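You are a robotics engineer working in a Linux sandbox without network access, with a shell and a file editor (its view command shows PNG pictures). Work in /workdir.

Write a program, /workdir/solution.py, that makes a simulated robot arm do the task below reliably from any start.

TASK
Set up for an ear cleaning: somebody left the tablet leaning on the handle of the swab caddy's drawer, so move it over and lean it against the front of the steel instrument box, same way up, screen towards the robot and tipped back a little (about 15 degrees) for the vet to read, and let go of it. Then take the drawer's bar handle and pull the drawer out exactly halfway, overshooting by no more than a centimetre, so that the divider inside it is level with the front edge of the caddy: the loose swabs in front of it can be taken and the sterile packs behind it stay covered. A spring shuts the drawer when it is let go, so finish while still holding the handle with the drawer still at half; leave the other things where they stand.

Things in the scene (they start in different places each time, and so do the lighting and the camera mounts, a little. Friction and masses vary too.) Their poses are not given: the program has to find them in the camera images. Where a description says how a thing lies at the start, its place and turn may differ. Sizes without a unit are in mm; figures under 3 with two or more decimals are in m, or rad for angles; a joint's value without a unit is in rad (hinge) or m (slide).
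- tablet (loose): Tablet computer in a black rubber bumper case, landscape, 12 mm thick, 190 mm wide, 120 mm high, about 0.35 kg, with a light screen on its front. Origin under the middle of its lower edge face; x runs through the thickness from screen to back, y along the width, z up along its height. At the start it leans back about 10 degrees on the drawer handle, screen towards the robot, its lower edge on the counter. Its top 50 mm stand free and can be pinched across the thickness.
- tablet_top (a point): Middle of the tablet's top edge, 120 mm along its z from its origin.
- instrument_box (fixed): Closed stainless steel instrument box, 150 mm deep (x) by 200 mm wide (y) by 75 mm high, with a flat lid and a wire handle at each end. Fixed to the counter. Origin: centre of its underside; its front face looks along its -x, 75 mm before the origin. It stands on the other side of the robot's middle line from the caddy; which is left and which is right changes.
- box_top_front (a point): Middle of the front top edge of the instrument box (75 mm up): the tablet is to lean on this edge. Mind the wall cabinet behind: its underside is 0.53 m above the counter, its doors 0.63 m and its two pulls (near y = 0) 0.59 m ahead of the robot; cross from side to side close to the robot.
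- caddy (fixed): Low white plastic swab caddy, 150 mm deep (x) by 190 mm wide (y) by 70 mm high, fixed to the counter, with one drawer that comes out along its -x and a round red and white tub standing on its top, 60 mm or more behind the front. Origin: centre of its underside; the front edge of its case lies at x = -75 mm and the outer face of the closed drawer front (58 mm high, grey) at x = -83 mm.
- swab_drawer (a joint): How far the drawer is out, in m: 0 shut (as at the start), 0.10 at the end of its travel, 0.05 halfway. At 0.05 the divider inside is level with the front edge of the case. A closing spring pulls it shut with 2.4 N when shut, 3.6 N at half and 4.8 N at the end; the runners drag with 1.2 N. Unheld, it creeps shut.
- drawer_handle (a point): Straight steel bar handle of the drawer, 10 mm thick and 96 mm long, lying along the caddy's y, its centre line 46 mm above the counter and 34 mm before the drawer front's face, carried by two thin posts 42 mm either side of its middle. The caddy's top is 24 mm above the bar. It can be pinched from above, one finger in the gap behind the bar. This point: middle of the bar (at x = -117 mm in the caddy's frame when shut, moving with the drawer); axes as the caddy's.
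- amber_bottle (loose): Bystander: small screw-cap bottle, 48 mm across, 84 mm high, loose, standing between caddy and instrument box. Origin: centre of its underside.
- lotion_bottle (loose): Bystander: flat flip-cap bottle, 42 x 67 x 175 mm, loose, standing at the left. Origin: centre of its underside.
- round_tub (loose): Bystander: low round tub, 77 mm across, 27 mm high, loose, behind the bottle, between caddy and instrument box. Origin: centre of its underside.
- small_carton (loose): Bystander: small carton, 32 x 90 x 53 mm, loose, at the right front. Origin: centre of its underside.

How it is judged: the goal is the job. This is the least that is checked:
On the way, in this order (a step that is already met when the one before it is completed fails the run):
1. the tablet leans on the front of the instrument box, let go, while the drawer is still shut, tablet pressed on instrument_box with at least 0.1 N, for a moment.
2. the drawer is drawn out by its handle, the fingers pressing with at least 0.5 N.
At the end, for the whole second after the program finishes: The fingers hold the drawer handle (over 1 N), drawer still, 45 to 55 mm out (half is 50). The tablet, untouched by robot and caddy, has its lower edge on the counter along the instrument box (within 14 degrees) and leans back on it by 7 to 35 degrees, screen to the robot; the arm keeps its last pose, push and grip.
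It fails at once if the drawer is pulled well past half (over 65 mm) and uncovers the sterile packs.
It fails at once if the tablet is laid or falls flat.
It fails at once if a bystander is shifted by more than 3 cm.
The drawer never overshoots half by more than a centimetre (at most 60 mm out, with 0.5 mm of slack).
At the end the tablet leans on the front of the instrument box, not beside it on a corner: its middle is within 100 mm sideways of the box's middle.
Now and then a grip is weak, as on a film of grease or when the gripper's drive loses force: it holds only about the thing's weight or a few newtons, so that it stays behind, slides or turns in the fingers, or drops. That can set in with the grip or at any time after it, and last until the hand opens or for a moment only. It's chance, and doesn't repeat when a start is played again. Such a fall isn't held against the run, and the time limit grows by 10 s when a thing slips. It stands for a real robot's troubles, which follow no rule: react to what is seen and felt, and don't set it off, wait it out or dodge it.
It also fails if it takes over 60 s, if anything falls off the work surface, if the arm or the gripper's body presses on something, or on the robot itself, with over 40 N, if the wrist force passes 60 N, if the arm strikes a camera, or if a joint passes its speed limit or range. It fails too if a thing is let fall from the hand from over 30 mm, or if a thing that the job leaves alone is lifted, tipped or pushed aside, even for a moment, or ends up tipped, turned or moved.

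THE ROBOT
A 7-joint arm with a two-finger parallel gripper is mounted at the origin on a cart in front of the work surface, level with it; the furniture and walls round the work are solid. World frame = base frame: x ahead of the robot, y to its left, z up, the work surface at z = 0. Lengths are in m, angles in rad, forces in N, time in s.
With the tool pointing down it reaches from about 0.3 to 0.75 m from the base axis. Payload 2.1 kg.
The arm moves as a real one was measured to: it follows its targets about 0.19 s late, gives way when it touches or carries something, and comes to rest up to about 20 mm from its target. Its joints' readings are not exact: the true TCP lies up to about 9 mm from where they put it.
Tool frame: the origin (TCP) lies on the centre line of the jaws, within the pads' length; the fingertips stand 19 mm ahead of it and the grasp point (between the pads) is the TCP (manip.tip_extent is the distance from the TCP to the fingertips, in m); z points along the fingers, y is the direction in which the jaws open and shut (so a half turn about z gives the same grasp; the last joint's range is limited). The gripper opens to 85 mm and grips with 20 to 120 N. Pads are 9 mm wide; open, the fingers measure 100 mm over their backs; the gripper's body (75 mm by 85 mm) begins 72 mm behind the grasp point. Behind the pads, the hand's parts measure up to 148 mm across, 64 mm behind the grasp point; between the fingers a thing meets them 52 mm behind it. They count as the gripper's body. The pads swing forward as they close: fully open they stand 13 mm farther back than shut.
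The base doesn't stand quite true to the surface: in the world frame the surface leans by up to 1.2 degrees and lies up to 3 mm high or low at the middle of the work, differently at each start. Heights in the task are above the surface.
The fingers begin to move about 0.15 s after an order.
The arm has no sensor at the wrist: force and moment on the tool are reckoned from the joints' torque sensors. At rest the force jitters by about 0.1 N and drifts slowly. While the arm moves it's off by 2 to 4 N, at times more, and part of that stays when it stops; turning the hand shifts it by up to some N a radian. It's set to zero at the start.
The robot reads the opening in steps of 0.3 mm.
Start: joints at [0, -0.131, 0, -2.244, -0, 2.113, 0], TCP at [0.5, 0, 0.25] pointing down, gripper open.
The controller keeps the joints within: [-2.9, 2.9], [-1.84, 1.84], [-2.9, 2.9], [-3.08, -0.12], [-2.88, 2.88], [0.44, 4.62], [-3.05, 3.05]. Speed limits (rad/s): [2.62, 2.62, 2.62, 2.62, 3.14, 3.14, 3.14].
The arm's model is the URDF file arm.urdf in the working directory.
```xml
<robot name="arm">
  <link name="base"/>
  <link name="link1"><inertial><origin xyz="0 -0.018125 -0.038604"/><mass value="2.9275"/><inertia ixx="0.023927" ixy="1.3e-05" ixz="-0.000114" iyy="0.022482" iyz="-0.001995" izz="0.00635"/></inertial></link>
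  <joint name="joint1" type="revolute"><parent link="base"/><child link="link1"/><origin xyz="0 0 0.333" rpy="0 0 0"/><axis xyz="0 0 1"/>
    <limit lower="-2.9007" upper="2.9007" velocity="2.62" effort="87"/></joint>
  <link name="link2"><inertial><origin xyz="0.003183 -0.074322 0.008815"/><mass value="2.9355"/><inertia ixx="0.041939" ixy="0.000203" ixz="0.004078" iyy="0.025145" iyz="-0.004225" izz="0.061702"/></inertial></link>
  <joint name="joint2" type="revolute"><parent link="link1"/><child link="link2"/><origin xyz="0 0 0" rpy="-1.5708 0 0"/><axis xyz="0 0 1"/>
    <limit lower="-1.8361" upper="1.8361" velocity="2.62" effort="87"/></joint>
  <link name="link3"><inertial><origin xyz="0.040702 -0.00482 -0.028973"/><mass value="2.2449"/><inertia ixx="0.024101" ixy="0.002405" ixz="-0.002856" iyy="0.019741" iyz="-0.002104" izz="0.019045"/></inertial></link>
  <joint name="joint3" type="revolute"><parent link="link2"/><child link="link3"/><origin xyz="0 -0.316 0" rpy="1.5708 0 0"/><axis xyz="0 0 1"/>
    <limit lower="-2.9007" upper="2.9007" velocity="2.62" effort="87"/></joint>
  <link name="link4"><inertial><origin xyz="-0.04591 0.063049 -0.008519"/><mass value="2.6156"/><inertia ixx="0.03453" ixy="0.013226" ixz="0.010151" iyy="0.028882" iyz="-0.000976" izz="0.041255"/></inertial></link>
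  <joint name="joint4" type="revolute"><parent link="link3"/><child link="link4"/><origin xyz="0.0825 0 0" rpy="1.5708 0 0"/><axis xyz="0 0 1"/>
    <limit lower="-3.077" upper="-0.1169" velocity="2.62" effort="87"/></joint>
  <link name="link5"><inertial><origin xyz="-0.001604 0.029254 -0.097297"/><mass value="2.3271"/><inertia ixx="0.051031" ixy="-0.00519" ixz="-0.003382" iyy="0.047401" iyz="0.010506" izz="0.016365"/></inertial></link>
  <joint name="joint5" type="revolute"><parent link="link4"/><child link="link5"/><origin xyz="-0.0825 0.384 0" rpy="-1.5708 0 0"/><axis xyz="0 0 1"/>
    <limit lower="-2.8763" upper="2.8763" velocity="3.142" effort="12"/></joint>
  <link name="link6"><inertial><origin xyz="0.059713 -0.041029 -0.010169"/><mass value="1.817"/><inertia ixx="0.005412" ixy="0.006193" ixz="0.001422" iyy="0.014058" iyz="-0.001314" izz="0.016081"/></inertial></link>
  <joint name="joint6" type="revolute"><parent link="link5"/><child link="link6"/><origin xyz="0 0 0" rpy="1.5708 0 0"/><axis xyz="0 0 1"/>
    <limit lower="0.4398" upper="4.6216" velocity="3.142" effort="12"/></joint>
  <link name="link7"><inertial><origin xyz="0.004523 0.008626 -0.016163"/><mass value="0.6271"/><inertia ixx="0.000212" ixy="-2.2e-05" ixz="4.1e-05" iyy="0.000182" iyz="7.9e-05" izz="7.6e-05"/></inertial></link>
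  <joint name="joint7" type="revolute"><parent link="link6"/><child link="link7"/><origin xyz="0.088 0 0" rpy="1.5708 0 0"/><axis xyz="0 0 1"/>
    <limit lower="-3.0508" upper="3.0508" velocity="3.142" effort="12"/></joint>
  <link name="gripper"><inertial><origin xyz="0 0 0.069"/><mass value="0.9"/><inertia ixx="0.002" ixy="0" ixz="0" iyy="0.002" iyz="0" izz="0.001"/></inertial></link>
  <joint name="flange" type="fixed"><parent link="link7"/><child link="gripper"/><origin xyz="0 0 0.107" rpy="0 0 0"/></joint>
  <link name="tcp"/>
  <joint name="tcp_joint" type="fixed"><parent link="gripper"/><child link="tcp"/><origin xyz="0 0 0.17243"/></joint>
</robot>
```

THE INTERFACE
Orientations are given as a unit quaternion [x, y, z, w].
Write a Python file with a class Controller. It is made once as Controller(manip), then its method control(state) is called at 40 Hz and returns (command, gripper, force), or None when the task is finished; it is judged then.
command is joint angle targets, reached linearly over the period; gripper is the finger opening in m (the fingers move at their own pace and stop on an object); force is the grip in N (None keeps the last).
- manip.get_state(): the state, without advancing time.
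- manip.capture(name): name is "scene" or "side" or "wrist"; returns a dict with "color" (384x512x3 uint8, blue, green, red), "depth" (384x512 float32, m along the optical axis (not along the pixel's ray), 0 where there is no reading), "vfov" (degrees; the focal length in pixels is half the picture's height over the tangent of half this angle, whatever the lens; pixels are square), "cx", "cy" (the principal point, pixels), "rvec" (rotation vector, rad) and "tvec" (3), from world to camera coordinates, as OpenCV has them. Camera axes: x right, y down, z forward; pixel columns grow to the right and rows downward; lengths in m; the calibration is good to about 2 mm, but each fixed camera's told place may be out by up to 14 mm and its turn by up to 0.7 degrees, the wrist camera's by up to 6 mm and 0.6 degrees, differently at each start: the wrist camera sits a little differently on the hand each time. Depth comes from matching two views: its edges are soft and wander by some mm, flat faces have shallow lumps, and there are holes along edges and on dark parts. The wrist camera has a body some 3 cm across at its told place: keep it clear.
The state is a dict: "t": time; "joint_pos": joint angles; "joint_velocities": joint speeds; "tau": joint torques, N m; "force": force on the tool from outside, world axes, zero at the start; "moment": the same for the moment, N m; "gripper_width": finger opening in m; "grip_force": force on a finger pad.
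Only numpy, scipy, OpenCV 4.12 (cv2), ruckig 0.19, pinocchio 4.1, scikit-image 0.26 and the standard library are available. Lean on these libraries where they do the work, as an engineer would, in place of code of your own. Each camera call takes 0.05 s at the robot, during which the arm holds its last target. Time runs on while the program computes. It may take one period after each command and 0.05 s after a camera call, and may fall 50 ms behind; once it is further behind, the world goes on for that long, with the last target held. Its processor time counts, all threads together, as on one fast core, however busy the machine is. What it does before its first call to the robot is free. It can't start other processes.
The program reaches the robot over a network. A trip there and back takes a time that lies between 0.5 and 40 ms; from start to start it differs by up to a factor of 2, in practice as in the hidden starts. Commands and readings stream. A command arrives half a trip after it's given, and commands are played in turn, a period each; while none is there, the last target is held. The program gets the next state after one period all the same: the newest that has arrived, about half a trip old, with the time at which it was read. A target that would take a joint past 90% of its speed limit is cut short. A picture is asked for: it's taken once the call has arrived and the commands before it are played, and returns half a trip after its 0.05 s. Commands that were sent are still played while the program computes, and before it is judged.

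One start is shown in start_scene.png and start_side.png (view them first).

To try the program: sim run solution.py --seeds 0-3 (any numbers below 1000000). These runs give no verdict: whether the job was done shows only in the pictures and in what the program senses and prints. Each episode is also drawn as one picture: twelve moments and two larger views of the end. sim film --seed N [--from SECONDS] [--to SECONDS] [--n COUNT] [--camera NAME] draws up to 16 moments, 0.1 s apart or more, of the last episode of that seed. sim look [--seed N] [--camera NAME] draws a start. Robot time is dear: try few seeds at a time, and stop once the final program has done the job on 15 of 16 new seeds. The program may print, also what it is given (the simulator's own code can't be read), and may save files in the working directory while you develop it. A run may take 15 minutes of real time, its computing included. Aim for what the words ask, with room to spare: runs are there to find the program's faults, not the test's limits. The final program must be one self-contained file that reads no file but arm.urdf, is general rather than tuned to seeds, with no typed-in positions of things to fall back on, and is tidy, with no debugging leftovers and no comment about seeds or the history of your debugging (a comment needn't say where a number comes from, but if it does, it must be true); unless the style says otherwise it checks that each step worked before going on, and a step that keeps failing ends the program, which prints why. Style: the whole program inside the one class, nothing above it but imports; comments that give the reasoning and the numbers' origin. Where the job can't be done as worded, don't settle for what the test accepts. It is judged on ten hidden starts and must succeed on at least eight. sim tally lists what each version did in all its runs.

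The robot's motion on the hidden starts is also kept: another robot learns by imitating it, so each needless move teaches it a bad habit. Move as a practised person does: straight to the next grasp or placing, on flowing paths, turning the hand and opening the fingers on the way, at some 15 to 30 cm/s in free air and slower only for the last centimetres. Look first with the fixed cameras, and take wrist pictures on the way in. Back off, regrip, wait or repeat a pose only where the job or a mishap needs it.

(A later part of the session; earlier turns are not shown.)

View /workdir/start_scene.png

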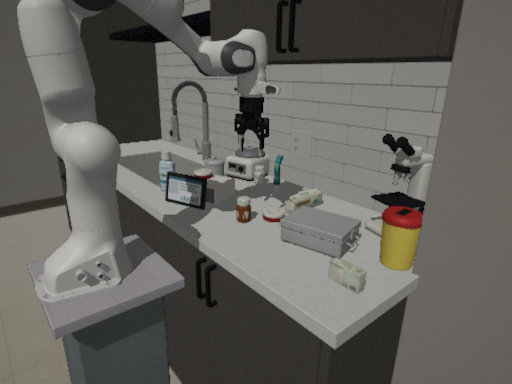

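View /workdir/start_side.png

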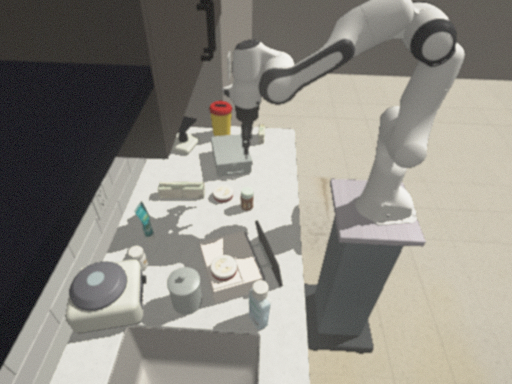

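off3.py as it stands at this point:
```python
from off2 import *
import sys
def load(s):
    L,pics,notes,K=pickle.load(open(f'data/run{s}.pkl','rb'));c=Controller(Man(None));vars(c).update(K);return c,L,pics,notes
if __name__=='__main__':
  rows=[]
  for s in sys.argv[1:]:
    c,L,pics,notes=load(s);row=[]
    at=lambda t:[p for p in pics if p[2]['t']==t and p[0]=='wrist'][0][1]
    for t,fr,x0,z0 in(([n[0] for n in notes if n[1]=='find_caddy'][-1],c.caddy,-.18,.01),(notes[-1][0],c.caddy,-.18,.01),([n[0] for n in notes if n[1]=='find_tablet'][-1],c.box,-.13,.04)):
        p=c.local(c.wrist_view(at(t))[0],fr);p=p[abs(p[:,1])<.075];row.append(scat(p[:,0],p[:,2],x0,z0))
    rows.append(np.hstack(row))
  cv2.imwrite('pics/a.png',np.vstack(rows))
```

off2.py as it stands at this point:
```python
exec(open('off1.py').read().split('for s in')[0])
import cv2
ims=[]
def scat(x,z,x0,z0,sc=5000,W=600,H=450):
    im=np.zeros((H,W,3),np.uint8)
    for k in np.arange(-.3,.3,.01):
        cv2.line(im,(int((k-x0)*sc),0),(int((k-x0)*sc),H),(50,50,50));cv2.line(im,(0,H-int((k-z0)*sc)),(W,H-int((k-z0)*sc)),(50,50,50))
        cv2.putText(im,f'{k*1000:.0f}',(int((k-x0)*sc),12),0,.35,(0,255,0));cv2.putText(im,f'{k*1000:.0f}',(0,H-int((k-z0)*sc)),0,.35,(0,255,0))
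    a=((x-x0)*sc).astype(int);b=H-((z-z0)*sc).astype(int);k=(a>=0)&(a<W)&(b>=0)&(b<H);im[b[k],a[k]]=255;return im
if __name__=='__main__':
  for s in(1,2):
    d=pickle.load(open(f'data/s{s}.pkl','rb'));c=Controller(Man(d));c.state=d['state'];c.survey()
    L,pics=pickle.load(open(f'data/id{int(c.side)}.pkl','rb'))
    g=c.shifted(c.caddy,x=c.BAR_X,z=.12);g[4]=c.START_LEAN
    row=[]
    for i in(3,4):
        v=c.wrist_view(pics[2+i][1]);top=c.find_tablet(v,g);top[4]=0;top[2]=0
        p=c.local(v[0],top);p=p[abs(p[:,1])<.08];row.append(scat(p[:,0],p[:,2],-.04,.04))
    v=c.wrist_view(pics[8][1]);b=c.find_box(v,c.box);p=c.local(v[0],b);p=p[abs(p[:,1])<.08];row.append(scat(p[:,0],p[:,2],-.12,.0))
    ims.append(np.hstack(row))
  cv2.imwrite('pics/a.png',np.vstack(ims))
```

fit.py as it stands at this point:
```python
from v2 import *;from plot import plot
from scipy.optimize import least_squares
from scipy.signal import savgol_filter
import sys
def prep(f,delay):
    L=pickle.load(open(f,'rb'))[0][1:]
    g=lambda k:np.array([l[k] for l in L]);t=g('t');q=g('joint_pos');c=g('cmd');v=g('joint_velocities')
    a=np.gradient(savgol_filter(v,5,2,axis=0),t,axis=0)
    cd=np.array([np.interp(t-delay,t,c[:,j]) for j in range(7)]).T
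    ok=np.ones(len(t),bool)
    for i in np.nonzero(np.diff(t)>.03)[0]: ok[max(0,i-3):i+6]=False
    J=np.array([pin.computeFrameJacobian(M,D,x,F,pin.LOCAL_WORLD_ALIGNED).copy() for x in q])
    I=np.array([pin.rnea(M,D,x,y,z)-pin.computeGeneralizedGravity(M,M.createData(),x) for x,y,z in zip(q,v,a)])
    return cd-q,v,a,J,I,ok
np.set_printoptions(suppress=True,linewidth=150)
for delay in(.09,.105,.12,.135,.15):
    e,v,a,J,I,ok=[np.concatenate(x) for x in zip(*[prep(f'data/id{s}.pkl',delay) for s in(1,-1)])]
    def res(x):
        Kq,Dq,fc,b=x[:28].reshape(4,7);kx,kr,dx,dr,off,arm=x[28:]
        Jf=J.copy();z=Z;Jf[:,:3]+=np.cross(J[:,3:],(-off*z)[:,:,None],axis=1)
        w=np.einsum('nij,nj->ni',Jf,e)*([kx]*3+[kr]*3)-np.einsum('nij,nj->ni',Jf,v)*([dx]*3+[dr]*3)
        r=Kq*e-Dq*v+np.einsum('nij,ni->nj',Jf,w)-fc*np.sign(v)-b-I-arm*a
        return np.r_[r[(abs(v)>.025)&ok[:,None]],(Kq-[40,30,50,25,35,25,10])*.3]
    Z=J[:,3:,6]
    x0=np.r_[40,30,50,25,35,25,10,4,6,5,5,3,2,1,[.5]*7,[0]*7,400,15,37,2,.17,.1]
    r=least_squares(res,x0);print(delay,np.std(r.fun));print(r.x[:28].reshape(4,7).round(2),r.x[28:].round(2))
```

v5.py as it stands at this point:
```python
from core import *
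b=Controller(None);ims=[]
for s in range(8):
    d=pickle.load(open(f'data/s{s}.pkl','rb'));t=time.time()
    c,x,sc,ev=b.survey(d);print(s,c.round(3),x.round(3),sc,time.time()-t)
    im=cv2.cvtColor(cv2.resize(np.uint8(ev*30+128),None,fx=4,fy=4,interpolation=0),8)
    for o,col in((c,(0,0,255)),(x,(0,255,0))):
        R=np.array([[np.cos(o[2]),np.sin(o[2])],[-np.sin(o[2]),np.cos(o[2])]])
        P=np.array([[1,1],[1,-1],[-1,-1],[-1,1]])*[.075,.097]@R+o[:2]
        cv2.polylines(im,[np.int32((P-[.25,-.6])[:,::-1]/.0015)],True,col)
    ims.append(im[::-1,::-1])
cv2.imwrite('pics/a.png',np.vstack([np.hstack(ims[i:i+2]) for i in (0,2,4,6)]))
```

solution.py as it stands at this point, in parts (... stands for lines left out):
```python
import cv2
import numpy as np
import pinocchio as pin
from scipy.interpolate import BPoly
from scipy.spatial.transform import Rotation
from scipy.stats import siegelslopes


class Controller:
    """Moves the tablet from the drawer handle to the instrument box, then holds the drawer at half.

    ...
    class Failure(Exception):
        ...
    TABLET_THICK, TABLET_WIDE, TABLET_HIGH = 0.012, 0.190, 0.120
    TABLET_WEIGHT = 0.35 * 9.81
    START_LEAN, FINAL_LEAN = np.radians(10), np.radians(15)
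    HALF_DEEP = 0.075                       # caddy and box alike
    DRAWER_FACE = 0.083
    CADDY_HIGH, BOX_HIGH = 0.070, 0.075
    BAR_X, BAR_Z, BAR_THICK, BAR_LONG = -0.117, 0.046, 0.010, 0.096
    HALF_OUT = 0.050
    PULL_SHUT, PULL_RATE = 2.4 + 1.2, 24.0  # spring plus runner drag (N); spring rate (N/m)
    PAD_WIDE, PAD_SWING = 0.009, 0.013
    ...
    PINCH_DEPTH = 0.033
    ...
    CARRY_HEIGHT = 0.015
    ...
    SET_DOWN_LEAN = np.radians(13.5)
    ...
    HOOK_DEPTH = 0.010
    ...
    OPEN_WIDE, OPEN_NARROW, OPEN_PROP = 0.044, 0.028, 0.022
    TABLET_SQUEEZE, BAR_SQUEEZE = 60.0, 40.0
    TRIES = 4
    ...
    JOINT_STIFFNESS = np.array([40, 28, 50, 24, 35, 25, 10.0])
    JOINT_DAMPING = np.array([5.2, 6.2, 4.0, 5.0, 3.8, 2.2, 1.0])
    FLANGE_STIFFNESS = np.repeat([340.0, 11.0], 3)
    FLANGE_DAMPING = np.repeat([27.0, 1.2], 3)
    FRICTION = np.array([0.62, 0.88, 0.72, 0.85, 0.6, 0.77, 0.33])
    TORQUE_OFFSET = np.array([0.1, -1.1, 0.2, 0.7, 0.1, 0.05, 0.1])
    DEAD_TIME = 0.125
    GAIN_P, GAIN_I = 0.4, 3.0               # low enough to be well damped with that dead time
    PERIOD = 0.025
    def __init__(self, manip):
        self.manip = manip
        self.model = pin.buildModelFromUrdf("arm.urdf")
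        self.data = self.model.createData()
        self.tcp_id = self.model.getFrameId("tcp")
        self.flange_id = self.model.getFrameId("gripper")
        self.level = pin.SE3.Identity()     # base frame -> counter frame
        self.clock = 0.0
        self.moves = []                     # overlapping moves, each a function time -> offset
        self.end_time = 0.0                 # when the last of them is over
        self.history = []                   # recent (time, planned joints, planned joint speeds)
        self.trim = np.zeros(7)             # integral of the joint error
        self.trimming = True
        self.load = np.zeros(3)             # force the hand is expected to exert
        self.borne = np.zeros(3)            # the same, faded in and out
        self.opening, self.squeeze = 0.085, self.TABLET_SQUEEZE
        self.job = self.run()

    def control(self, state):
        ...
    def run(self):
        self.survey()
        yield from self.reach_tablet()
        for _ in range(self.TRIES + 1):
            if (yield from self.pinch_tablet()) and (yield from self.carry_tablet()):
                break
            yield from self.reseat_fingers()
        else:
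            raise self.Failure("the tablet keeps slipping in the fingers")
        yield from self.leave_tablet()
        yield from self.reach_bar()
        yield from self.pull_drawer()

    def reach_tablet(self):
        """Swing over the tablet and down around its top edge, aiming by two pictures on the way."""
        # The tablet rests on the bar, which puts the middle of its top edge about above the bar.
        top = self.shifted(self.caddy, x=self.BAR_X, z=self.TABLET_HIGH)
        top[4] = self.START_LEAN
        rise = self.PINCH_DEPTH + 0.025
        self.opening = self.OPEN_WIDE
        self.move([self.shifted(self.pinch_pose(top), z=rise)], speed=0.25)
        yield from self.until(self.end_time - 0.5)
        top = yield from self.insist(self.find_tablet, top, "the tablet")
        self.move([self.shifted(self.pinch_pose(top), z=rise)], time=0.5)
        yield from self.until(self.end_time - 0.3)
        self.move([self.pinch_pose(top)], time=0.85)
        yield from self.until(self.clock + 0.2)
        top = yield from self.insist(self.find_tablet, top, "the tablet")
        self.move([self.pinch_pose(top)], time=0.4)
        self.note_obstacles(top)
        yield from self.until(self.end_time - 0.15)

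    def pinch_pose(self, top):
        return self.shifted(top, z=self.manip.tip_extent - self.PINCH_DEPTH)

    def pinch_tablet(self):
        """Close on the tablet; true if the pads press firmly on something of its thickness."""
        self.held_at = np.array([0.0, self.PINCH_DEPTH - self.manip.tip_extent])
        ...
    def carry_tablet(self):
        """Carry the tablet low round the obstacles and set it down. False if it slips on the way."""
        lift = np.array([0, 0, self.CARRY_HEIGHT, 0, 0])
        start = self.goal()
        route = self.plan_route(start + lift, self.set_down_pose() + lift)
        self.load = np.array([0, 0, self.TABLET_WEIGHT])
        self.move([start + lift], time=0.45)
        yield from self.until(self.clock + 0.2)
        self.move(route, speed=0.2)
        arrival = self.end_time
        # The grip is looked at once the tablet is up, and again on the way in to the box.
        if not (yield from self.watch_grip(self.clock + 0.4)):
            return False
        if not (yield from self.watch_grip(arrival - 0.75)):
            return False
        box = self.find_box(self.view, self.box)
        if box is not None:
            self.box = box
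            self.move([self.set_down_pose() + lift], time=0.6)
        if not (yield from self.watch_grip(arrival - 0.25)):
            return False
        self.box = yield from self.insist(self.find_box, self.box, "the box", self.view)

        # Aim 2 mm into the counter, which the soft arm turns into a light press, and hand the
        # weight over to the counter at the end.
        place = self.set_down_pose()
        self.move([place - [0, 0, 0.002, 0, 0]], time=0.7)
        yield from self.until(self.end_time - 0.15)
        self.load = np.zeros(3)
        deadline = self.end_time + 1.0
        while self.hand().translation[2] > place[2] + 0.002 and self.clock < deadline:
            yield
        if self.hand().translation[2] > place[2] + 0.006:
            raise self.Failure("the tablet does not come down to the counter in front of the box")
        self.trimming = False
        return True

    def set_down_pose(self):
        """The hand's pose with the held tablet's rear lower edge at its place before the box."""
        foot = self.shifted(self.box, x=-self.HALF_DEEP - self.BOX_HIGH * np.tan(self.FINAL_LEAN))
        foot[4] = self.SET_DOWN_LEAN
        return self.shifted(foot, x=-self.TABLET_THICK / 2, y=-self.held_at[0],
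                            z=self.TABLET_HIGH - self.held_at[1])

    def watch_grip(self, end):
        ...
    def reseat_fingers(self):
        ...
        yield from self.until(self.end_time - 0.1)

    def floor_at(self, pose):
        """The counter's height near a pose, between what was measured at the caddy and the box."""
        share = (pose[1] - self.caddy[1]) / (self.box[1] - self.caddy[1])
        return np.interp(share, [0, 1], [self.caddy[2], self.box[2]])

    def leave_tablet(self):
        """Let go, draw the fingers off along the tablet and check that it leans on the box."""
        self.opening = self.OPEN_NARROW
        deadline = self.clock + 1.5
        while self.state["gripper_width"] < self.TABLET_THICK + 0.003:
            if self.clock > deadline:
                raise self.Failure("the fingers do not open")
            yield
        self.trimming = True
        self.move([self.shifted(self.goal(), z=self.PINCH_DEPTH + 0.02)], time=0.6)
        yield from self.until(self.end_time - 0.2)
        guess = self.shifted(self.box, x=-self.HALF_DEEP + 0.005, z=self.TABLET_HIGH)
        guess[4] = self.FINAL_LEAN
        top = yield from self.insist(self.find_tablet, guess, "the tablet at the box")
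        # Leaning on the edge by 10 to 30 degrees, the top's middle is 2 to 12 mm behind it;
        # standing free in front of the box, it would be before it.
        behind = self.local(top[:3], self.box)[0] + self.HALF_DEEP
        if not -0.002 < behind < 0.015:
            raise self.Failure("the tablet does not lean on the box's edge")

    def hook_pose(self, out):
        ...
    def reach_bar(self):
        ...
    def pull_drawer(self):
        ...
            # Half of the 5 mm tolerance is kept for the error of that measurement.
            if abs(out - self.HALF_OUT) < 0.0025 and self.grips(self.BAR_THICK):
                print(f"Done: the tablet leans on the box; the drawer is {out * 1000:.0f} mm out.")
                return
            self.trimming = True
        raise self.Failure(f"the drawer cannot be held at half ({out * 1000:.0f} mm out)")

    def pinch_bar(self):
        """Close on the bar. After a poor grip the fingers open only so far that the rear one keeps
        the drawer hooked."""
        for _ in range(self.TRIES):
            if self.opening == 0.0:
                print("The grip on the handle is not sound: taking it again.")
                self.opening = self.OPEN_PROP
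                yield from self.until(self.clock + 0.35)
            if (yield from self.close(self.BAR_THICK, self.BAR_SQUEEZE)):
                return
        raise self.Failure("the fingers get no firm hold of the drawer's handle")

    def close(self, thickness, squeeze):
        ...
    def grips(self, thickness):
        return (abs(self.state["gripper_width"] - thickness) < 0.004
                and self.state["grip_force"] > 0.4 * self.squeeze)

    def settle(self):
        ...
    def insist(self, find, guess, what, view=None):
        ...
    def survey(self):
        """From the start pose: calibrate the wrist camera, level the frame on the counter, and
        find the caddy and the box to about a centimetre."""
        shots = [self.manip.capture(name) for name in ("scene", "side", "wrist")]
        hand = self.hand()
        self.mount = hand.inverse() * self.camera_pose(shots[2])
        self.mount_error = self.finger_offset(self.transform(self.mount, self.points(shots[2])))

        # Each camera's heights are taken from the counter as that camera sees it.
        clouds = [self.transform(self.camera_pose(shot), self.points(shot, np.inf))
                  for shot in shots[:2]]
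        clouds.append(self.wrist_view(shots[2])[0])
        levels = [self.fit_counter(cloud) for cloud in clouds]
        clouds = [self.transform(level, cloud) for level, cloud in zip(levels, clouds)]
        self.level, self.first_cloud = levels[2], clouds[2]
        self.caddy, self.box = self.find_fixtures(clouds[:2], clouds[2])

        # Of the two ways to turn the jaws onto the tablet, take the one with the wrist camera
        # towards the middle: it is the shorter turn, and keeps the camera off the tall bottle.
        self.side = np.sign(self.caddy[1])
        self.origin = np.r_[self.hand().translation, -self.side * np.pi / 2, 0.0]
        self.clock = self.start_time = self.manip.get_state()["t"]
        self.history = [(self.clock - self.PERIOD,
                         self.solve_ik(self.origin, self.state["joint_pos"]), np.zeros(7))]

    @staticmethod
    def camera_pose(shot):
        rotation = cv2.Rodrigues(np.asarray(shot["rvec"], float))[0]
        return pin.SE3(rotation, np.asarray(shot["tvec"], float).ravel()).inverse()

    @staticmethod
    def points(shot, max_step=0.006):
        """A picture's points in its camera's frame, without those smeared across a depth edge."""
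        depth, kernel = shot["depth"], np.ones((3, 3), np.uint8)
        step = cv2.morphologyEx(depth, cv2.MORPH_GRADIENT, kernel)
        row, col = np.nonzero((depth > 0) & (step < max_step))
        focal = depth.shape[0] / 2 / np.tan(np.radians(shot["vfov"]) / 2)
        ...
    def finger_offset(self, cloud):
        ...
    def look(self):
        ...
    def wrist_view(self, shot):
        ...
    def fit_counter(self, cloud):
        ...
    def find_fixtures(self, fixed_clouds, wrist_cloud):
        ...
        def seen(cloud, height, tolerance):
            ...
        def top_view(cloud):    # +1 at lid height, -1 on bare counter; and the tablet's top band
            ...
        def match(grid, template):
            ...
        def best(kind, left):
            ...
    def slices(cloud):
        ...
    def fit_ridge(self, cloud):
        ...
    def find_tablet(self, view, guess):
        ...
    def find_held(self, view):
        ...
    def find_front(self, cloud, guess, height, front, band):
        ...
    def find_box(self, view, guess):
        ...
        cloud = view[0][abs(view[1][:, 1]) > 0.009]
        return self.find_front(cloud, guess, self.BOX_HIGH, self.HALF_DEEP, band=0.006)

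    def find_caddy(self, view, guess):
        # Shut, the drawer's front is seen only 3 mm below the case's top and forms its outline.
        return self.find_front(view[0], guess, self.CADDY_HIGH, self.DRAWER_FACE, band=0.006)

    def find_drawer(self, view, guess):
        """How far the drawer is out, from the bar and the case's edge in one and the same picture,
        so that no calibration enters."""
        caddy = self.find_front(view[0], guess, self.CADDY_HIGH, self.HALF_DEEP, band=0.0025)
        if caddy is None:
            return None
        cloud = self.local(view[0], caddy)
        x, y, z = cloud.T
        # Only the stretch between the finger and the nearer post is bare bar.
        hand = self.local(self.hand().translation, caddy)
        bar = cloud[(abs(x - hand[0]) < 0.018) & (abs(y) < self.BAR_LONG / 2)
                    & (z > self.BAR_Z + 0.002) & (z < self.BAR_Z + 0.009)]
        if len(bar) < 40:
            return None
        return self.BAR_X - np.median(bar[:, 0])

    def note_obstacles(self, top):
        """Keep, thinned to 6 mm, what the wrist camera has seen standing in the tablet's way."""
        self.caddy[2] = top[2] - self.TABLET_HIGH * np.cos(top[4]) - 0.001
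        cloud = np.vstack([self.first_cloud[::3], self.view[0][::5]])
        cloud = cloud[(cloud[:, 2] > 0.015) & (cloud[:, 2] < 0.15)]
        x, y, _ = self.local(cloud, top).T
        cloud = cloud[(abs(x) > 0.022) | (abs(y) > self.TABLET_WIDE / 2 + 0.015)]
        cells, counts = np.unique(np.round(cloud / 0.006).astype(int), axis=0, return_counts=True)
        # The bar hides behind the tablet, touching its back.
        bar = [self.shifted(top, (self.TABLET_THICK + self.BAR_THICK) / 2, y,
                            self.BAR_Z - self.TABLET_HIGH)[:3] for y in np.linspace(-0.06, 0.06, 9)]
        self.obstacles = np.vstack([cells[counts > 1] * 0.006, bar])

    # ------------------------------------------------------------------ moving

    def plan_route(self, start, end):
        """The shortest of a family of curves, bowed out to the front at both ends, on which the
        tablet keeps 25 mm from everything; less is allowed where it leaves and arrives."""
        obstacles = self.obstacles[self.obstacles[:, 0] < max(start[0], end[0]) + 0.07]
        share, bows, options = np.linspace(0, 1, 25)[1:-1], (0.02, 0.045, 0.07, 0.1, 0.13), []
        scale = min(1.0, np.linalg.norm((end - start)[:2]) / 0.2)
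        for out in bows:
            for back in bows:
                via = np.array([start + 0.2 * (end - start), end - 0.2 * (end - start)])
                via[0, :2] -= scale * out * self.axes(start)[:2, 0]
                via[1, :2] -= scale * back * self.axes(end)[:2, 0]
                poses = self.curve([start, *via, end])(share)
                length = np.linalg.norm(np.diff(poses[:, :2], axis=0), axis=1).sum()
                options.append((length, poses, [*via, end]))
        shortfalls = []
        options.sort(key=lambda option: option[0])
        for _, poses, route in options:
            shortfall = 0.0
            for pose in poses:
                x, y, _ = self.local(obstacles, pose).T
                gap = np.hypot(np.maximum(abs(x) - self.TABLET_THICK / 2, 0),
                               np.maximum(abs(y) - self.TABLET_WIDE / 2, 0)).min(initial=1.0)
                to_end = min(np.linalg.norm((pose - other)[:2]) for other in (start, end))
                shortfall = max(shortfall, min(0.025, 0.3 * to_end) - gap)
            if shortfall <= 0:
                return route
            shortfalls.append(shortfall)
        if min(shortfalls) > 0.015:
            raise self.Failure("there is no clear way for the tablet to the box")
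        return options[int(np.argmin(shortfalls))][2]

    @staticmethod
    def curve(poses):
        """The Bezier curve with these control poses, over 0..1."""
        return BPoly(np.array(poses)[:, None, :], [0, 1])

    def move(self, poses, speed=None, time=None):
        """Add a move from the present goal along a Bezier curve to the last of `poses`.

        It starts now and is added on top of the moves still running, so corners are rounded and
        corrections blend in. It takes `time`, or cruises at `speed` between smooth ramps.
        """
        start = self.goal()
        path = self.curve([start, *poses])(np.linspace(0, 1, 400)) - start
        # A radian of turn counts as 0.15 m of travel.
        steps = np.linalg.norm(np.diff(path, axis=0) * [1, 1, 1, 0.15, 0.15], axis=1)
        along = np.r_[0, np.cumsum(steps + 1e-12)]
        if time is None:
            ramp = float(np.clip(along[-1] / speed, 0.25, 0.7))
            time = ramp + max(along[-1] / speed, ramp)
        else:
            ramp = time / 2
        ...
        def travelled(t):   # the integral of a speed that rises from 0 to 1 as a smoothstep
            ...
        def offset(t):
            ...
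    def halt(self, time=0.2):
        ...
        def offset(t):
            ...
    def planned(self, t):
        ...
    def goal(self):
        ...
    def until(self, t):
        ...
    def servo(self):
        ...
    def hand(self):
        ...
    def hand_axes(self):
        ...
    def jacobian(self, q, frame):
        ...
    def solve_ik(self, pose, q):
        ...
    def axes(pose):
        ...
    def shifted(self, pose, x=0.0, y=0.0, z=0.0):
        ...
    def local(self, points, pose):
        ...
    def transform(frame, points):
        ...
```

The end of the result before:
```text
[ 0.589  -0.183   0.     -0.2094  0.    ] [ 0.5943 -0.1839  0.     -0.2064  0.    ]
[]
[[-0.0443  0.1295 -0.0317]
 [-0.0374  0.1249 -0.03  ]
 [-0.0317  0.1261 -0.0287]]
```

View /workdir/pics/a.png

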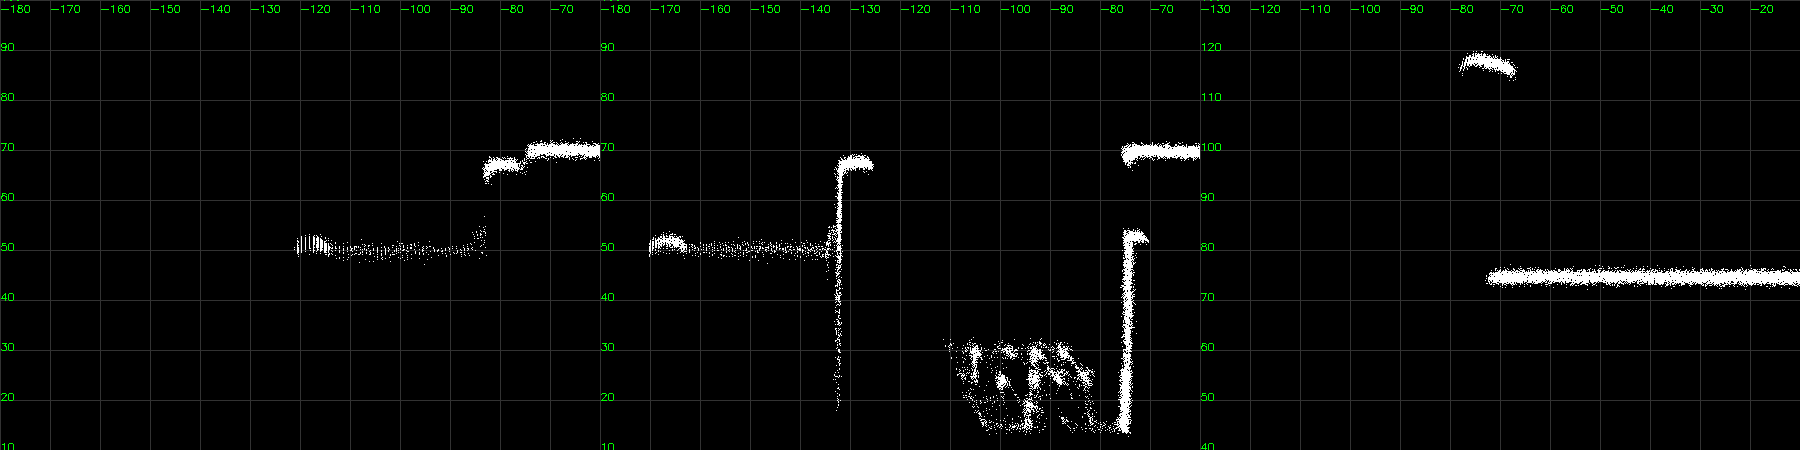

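```bash
cd /workdir; cat > lean.py <<'E'
from off3 import *
def lean(c,shot,fr):
    p=c.transform(c.camera_pose(shot),c.points(shot,.03));p=c.transform(c.fit_counter(p),p);p=c.local(p,fr)
    p=p[(abs(p[:,1])<.075)&(p[:,2]>.02)&(p[:,2]<.105)&(abs(p[:,0]-(p[:,2]-.06)*.22)<.035)]
    A=np.c_[np.ones(len(p)),p[:,1],p[:,2]];k=np.ones(len(p),bool)
    for tol in(.015,.008,.004,.003,.003):
        co=np.linalg.lstsq(A[k],p[k,0],rcond=None)[0];k=abs(A@co-p[:,0])<tol
    return np.degrees(np.arctan(co[2])).round(1),np.degrees(co[1]).round(1),k.sum()
if __name__=='__main__':
  for s in sys.argv[1:]:
    c,L,pics,notes=load(s)
    print(s,'start',lean(c,pics[0][1],c.shifted(c.caddy,x=-.13)),'end',lean(c,pics[-3][1],c.shifted(c.box,x=-.09)),
      'top',c.local([n for n in notes if n[1]=='find_tablet'][-1][2][:3],c.box)*1000)
E
python3 lean.py 1
```

```text
1 start (np.float64(10.9), np.float64(0.0), np.int64(1602)) end (np.float64(14.9), np.float64(0.3), np.int64(438)) top [-73.012   -2.1803 117.3901]
```

```bash
cd /workdir; python3 - <<'E'
s=open('solution.py').read()
def rep(a,b):
    global s
    assert s.count(a)==1,(s.count(a),a)
    s=s.replace(a,b)
def block(a,b,new):
    global s
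    i=s.index(a);j=s.index(b,i);s=s[:i]+new+s[j:]
rep('from scipy.spatial','from scipy.optimize import least_squares\nfrom scipy.spatial')
rep('''        yield from self.leave_tablet()
        yield from self.reach_bar()
''','''        yield from self.release_tablet()
        yield from self.reach_bar()
''')
block('        rise = self.PINCH_DEPTH + 0.025','    def pinch_pose','''        rise = self.PINCH_DEPTH + 0.027
        self.opening = self.OPEN_WIDE
        self.move([self.shifted(self.pinch_pose(top), z=rise)], speed=0.25)
        top = yield from self.come_down(self.find_tablet, top, "the tablet", self.pinch_pose, rise)
        self.note_obstacles(top)
        yield from self.until(self.end_time - 0.25)

    def come_down(self, find, thing, what, pose_on, rise):
        """Blend a swing that ends `rise` above a grasp into the descent; return the thing's pose.

        The first picture's correction is over before the fingertips reach the thing; the second
        is taken from nearly above it and changes the aim by a millimetre or two.
        """
        yield from self.until(self.end_time - 0.7)
        thing = yield from self.insist(find, thing, what)
        self.move([self.shifted(pose_on(thing), z=rise)], time=0.5)
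        self.move([pose_on(thing)], time=1.15)
        yield from self.until(self.clock + 0.3)
        thing = yield from self.insist(find, thing, what)
        self.move([pose_on(thing)], time=0.4)
        return thing

''')
block('        lift = np.array([0, 0, self.CARRY','    def set_down_pose','''        lift = np.array([0, 0, self.CARRY_HEIGHT, 0, 0])
        start = self.goal() + lift
        route, aside = self.plan_route(start, self.set_down_pose() + lift)
        self.aside += aside
        self.load = np.array([0, 0, self.TABLET_WEIGHT])
        self.move([start], time=0.45)
        yield from self.until(self.clock + 0.1)
        self.move(route, speed=0.2)
        arrival = self.end_time
        if not (yield from self.watch_grip(self.clock + 0.4)):
            return False

        # Two pictures on the way in show the box's edge as well as the grip. The hand aims 2 mm
        # into the counter, which the soft arm turns into a light press.
        press = np.array([0, 0, 0.002, 0, 0])
        for lead, duration in ((0.65, 1.05), (0.15, 0.5)):
            if not (yield from self.watch_grip(arrival - lead)):
                return False
            self.box = yield from self.insist(self.find_box, self.box, "the box", self.view)
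            self.move([self.set_down_pose() - press], time=duration)
        yield from self.until(self.end_time - 0.15)
        self.load = np.zeros(3)
        level, deadline = self.set_down_pose()[2], self.end_time + 1.0
        while self.hand().translation[2] > level + 0.002 and self.clock < deadline:
            yield
        if self.hand().translation[2] > level + 0.006:
            raise self.Failure("the tablet does not come down to the counter in front of the box")
        self.trimming = False
        return True

''')
rep('y=-self.held_at[0],','y=self.aside - self.held_at[0],')
rep('''        self.job = self.run()''','''        self.aside = 0.0                    # where along the box's front the tablet is to stand
        self.job = self.run()''')
block('    def leave_tablet','    def pinch_bar','''    def release_tablet(self):
        """Let go and start to draw the fingers off along the tablet."""
        self.opening = self.OPEN_NARROW
        deadline = self.clock + 1.5
        while self.state["gripper_width"] < self.TABLET_THICK + 0.001:
            if self.clock > deadline:
                raise self.Failure("the fingers do not open")
            yield
        self.trimming = True
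        self.move([self.shifted(self.goal(), z=self.PINCH_DEPTH + 0.02)], time=0.65)
        # The crossing starts so gently that it may begin before the tips are past the top edge.
        yield from self.until(self.clock + 0.25)

    def check_tablet(self):
        """Make sure, from just above it, that the tablet has settled on the box's edge."""
        guess = self.shifted(self.box, 0.005 - self.HALF_DEEP, self.aside, self.TABLET_HIGH)
        guess[4] = self.FINAL_LEAN
        top = yield from self.insist(self.find_tablet, guess, "the tablet at the box")
        # Leaning on the edge by 10 to 30 degrees, the top's middle is 2 to 12 mm behind it;
        # standing free on the same spot, it would be 26 mm before it.
        behind = self.local(top[:3], self.box)[0] + self.HALF_DEEP
        if not -0.008 < behind < 0.018:
            raise self.Failure("the tablet does not lean on the box's edge")

    def hook_pose(self, caddy):
        """The hand's pose on the bar of the shut drawer."""
        return self.shifted(caddy, x=self.BAR_X,
                            z=self.BAR_Z - self.HOOK_DEPTH + self.manip.tip_extent)

    def reach_bar(self):
        """Cross to the caddy, with a look back at the tablet, and come down astride the bar."""
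        # The hand keeps its height, which is above the tablet and the bottle and below the wall
        # cabinet, until it is half way; it straightens early and bows towards the robot.
        start, rise = self.goal(), 0.06
        above = self.shifted(self.hook_pose(self.caddy), z=rise)
        via = np.linspace(start, above, 4)[1:3]
        via[:, 0] -= 0.03
        via[:, 2] = start[2]
        via[:, 4] = 0.0
        self.move([*via, above], speed=0.28)
        yield from self.until(self.clock + 0.25)
        yield from self.check_tablet()
        self.caddy = yield from self.come_down(self.find_caddy, self.caddy, "the caddy",
                                               self.hook_pose, rise)
        yield from self.until(self.end_time - 0.2)

    def pull_drawer(self):
        """Pull to half by the joint readings, then measure the drawer with the wrist camera."""
        out = 0.0
        for _ in range(self.TRIES + 1):
            if not self.grips(self.BAR_THICK):
                yield from self.pinch_bar()
            self.move([self.shifted(self.goal(), x=out - self.HALF_OUT)],
                      time=0.5 + 12 * abs(self.HALF_OUT - out))
            while self.clock < self.end_time:
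                planned = self.BAR_X - self.local(self.planned(self.clock)[:3], self.caddy)[0]
                pull = self.PULL_SHUT + self.PULL_RATE * np.clip(planned, 0, self.HALF_OUT)
                self.load = -pull * self.axes(self.caddy)[:, 0]
                yield
            yield from self.settle()
            out = yield from self.insist(self.find_drawer, self.caddy, "the open drawer")
            # Half of the 5 mm tolerance is kept for the error of that measurement.
            if abs(out - self.HALF_OUT) < 0.0025 and self.grips(self.BAR_THICK):
                print(f"Done: the tablet leans on the box; the drawer is {out * 1000:.1f} mm out.")
                return
            self.trimming = True
        raise self.Failure(f"the drawer cannot be held at half ({out * 1000:.1f} mm out)")

''')
rep('''        return (abs(self.state["gripper_width"] - thickness) < 0.004
''','''        """Firm on a thing this thick? The pads give, so the opening reads some 2 mm less."""
        return (abs(self.state["gripper_width"] + 0.002 - thickness) < 0.004
''')
rep('''clouds[2])

        # Of the two''','''clouds[2])
        box = self.find_front(clouds[2], self.box, self.BOX_HIGH, self.HALF_DEEP, band=0.006)
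        if box is not None:
            self.box = box

        # Of the two''')
block('    def find_drawer','    def note_obstacles','''    def find_drawer(self, view, guess):
        """How far the drawer is out, from its front panel and the case's edge in one and the same
        picture, so that no calibration enters."""
        caddy = self.find_front(view[0], guess, self.CADDY_HIGH, self.HALF_DEEP, band=0.0025)
        if caddy is None:
            return None
        x, y, z = self.local(view[0], caddy).T
        # Of the drawer only the panel's top edge comes within 5 mm of the case's height.
        panel = x[(x > -0.19) & (x < -0.002 - self.HALF_DEEP) & (abs(y) < 0.075)
                  & (abs(z - self.CADDY_HIGH) < 0.005)]
        if len(panel) < 100:
            return None
        return -(self.HALF_DEEP + self.DRAWER_FACE) / 2 - np.median(panel)

''')
block('        cells, counts = np.unique','        # The bar hides','''        cells, counts = np.unique(np.round(cloud / 0.006).astype(int), axis=0, return_counts=True)
        cells = cells[counts > 1]
        # The cells come sorted by x, and only the foremost in each patch of y and z can be met.
        cells = cells[np.unique(cells[:, 1:] // [1, 3], axis=0, return_index=True)[1]]
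''')
rep('cells[counts > 1] * 0.006','cells * 0.006')
block('    def plan_route','    @staticmethod\n    def curve','''    def plan_route(self, start, end):
        """A short, smooth curve on which the tablet passes in front of everything.

        It keeps 25 mm of room, tapering off where it leaves the handle and meets the box. If the
        bottle crowds the end, that may move a little along the box. Returns the control poses
        and that sideways shift.
        """
        obstacles = self.obstacles[self.obstacles[:, 0] < max(start[0], end[0]) + 0.08]
        obstacles = obstacles.astype(np.float32)
        straight = np.linspace(start, end, 6)
        share = (1 - np.cos(np.linspace(0, np.pi, 27)[1:-1])) / 2      # denser near the ends
        basis = self.curve(np.eye(6))(share)
        room = np.minimum(0.025, 0.35 * np.minimum(share, 1 - share)
                          * np.linalg.norm((end - start)[:2]))

        def controls(change):
            poses = straight.copy()
            poses[1:5, [0, 1, 3]] += change[:12].reshape(4, 3) * [1, 1, 5]
            poses[5] = self.shifted(end, y=change[12])
            return poses

        def gaps(poses):
            """Distance from the tablet to the nearest obstacle; negative if that is in front."""
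            poses = poses.astype(np.float32)
            dx, dy, dz = obstacles.T[:, None] - poses.T[:3, :, None]
            yaw, lean = poses.T[3:, :, None]
            behind = (np.cos(lean) * (dx * np.cos(yaw) + dy * np.sin(yaw)) - np.sin(lean) * dz
                      - self.TABLET_THICK / 2)
            beside = abs(dy * np.cos(yaw) - dx * np.sin(yaw)) - self.TABLET_WIDE / 2
            return np.maximum(behind, beside).min(axis=1, initial=1.0)

        def cost(change):
            poses = controls(change)
            bends = np.diff(poses[:, [0, 1, 3]] * [1, 1, 0.15], n=2, axis=0)
            crowding = np.maximum(room - gaps(basis @ poses), 0)
            return np.r_[bends.ravel(), 0.5 * change[:12], 4 * change[12], 12 * crowding]

        guess = np.r_[np.tile([-0.05, 0, 0], 4), 0]
        change = least_squares(lambda step: cost(guess + step), np.zeros(13), x_scale=0.03,
                               jac=lambda step: approx_fprime(guess + step, cost, 1e-4),
                               max_nfev=15, ftol=1e-3).x + guess
        poses = controls(change)
        if (room - gaps(basis @ poses)).max() > 0.018:
            raise self.Failure("there is no clear way for the tablet to the box")
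        return poses[1:], change[12]

''')
rep('import least_squares','import approx_fprime, least_squares')
rep('''        change = least_squares(lambda step: cost(guess + step), np.zeros(13), x_scale=0.03,
                               jac=lambda step: approx_fprime(guess + step, cost, 1e-4),
                               max_nfev=15, ftol=1e-3).x + guess
''','''        change = least_squares(cost, guess, lambda at: approx_fprime(at, cost, 1e-4),
                               max_nfev=20, ftol=1e-3).x
''')
open('solution.py','w').write(s)
E
cat > off5.py <<'E'
from off2 import *
import sys,glob
def draw(c,start,r):
    im=np.full((260,800,3),255,np.uint8);px=lambda p:(int((.4-p[1])*1000),int((.53-p[0])*1000))
    cv2.line(im,px([.29,.4]),px([.29,-.4]),(0,0,0))
    for o in c.obstacles:cv2.circle(im,px(o),2,(0,0,255),-1)
    for p in c.curve([start,*r])(np.linspace(0,1,25)):
        cv2.line(im,px(c.shifted(p,.006,.095,-.04)),px(c.shifted(p,.006,-.095,-.04)),(200,150,100));cv2.circle(im,px(p),2,(0,0,0),-1)
    return im
ims=[]
for s in range(8):
    d=pickle.load(open(f'data/s{s}.pkl','rb'));c=Controller(Man(d));c.state=d['state'];c.survey()
    g=c.shifted(c.caddy,x=c.BAR_X,z=.12);g[4]=c.START_LEAN
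    c.view=v=c.wrist_view(d['wrist']);top=c.find_tablet(v,g);c.note_obstacles(top);c.held_at=np.array([0,.014]);up=np.array([0,0,.015,0,0])
    t=time.process_time();st=c.pinch_pose(top)+up;r,a=c.plan_route(st,c.set_down_pose()+up);print(s,a,len(c.obstacles),time.process_time()-t)
    ims.append(draw(c,st,r))
cv2.imwrite('pics/a.png',np.vstack([np.hstack(ims[i:i+2]) for i in (0,2,4,6)]))
E
OMP_NUM_THREADS=1 OPENBLAS_NUM_THREADS=1 python3 off5.py
```

View /workdir/pics/a.png

```text
0 0.00017727765166874554 196 0.026858121000000068
1 -0.00011968706386082659 206 0.021332525000000047
2 -0.00048620231871831235 208 0.01866604599999988
3 -0.00019029323872224075 193 0.01805055400000022
4 -0.004952847464317173 194 0.04300095299999995
5 -0.0001733557513983665 219 0.022902073000000023
6 -5.7325552082205334e-05 168 0.027276418000000024
7 0.0001933916777407459 167 0.040131297999999926
```

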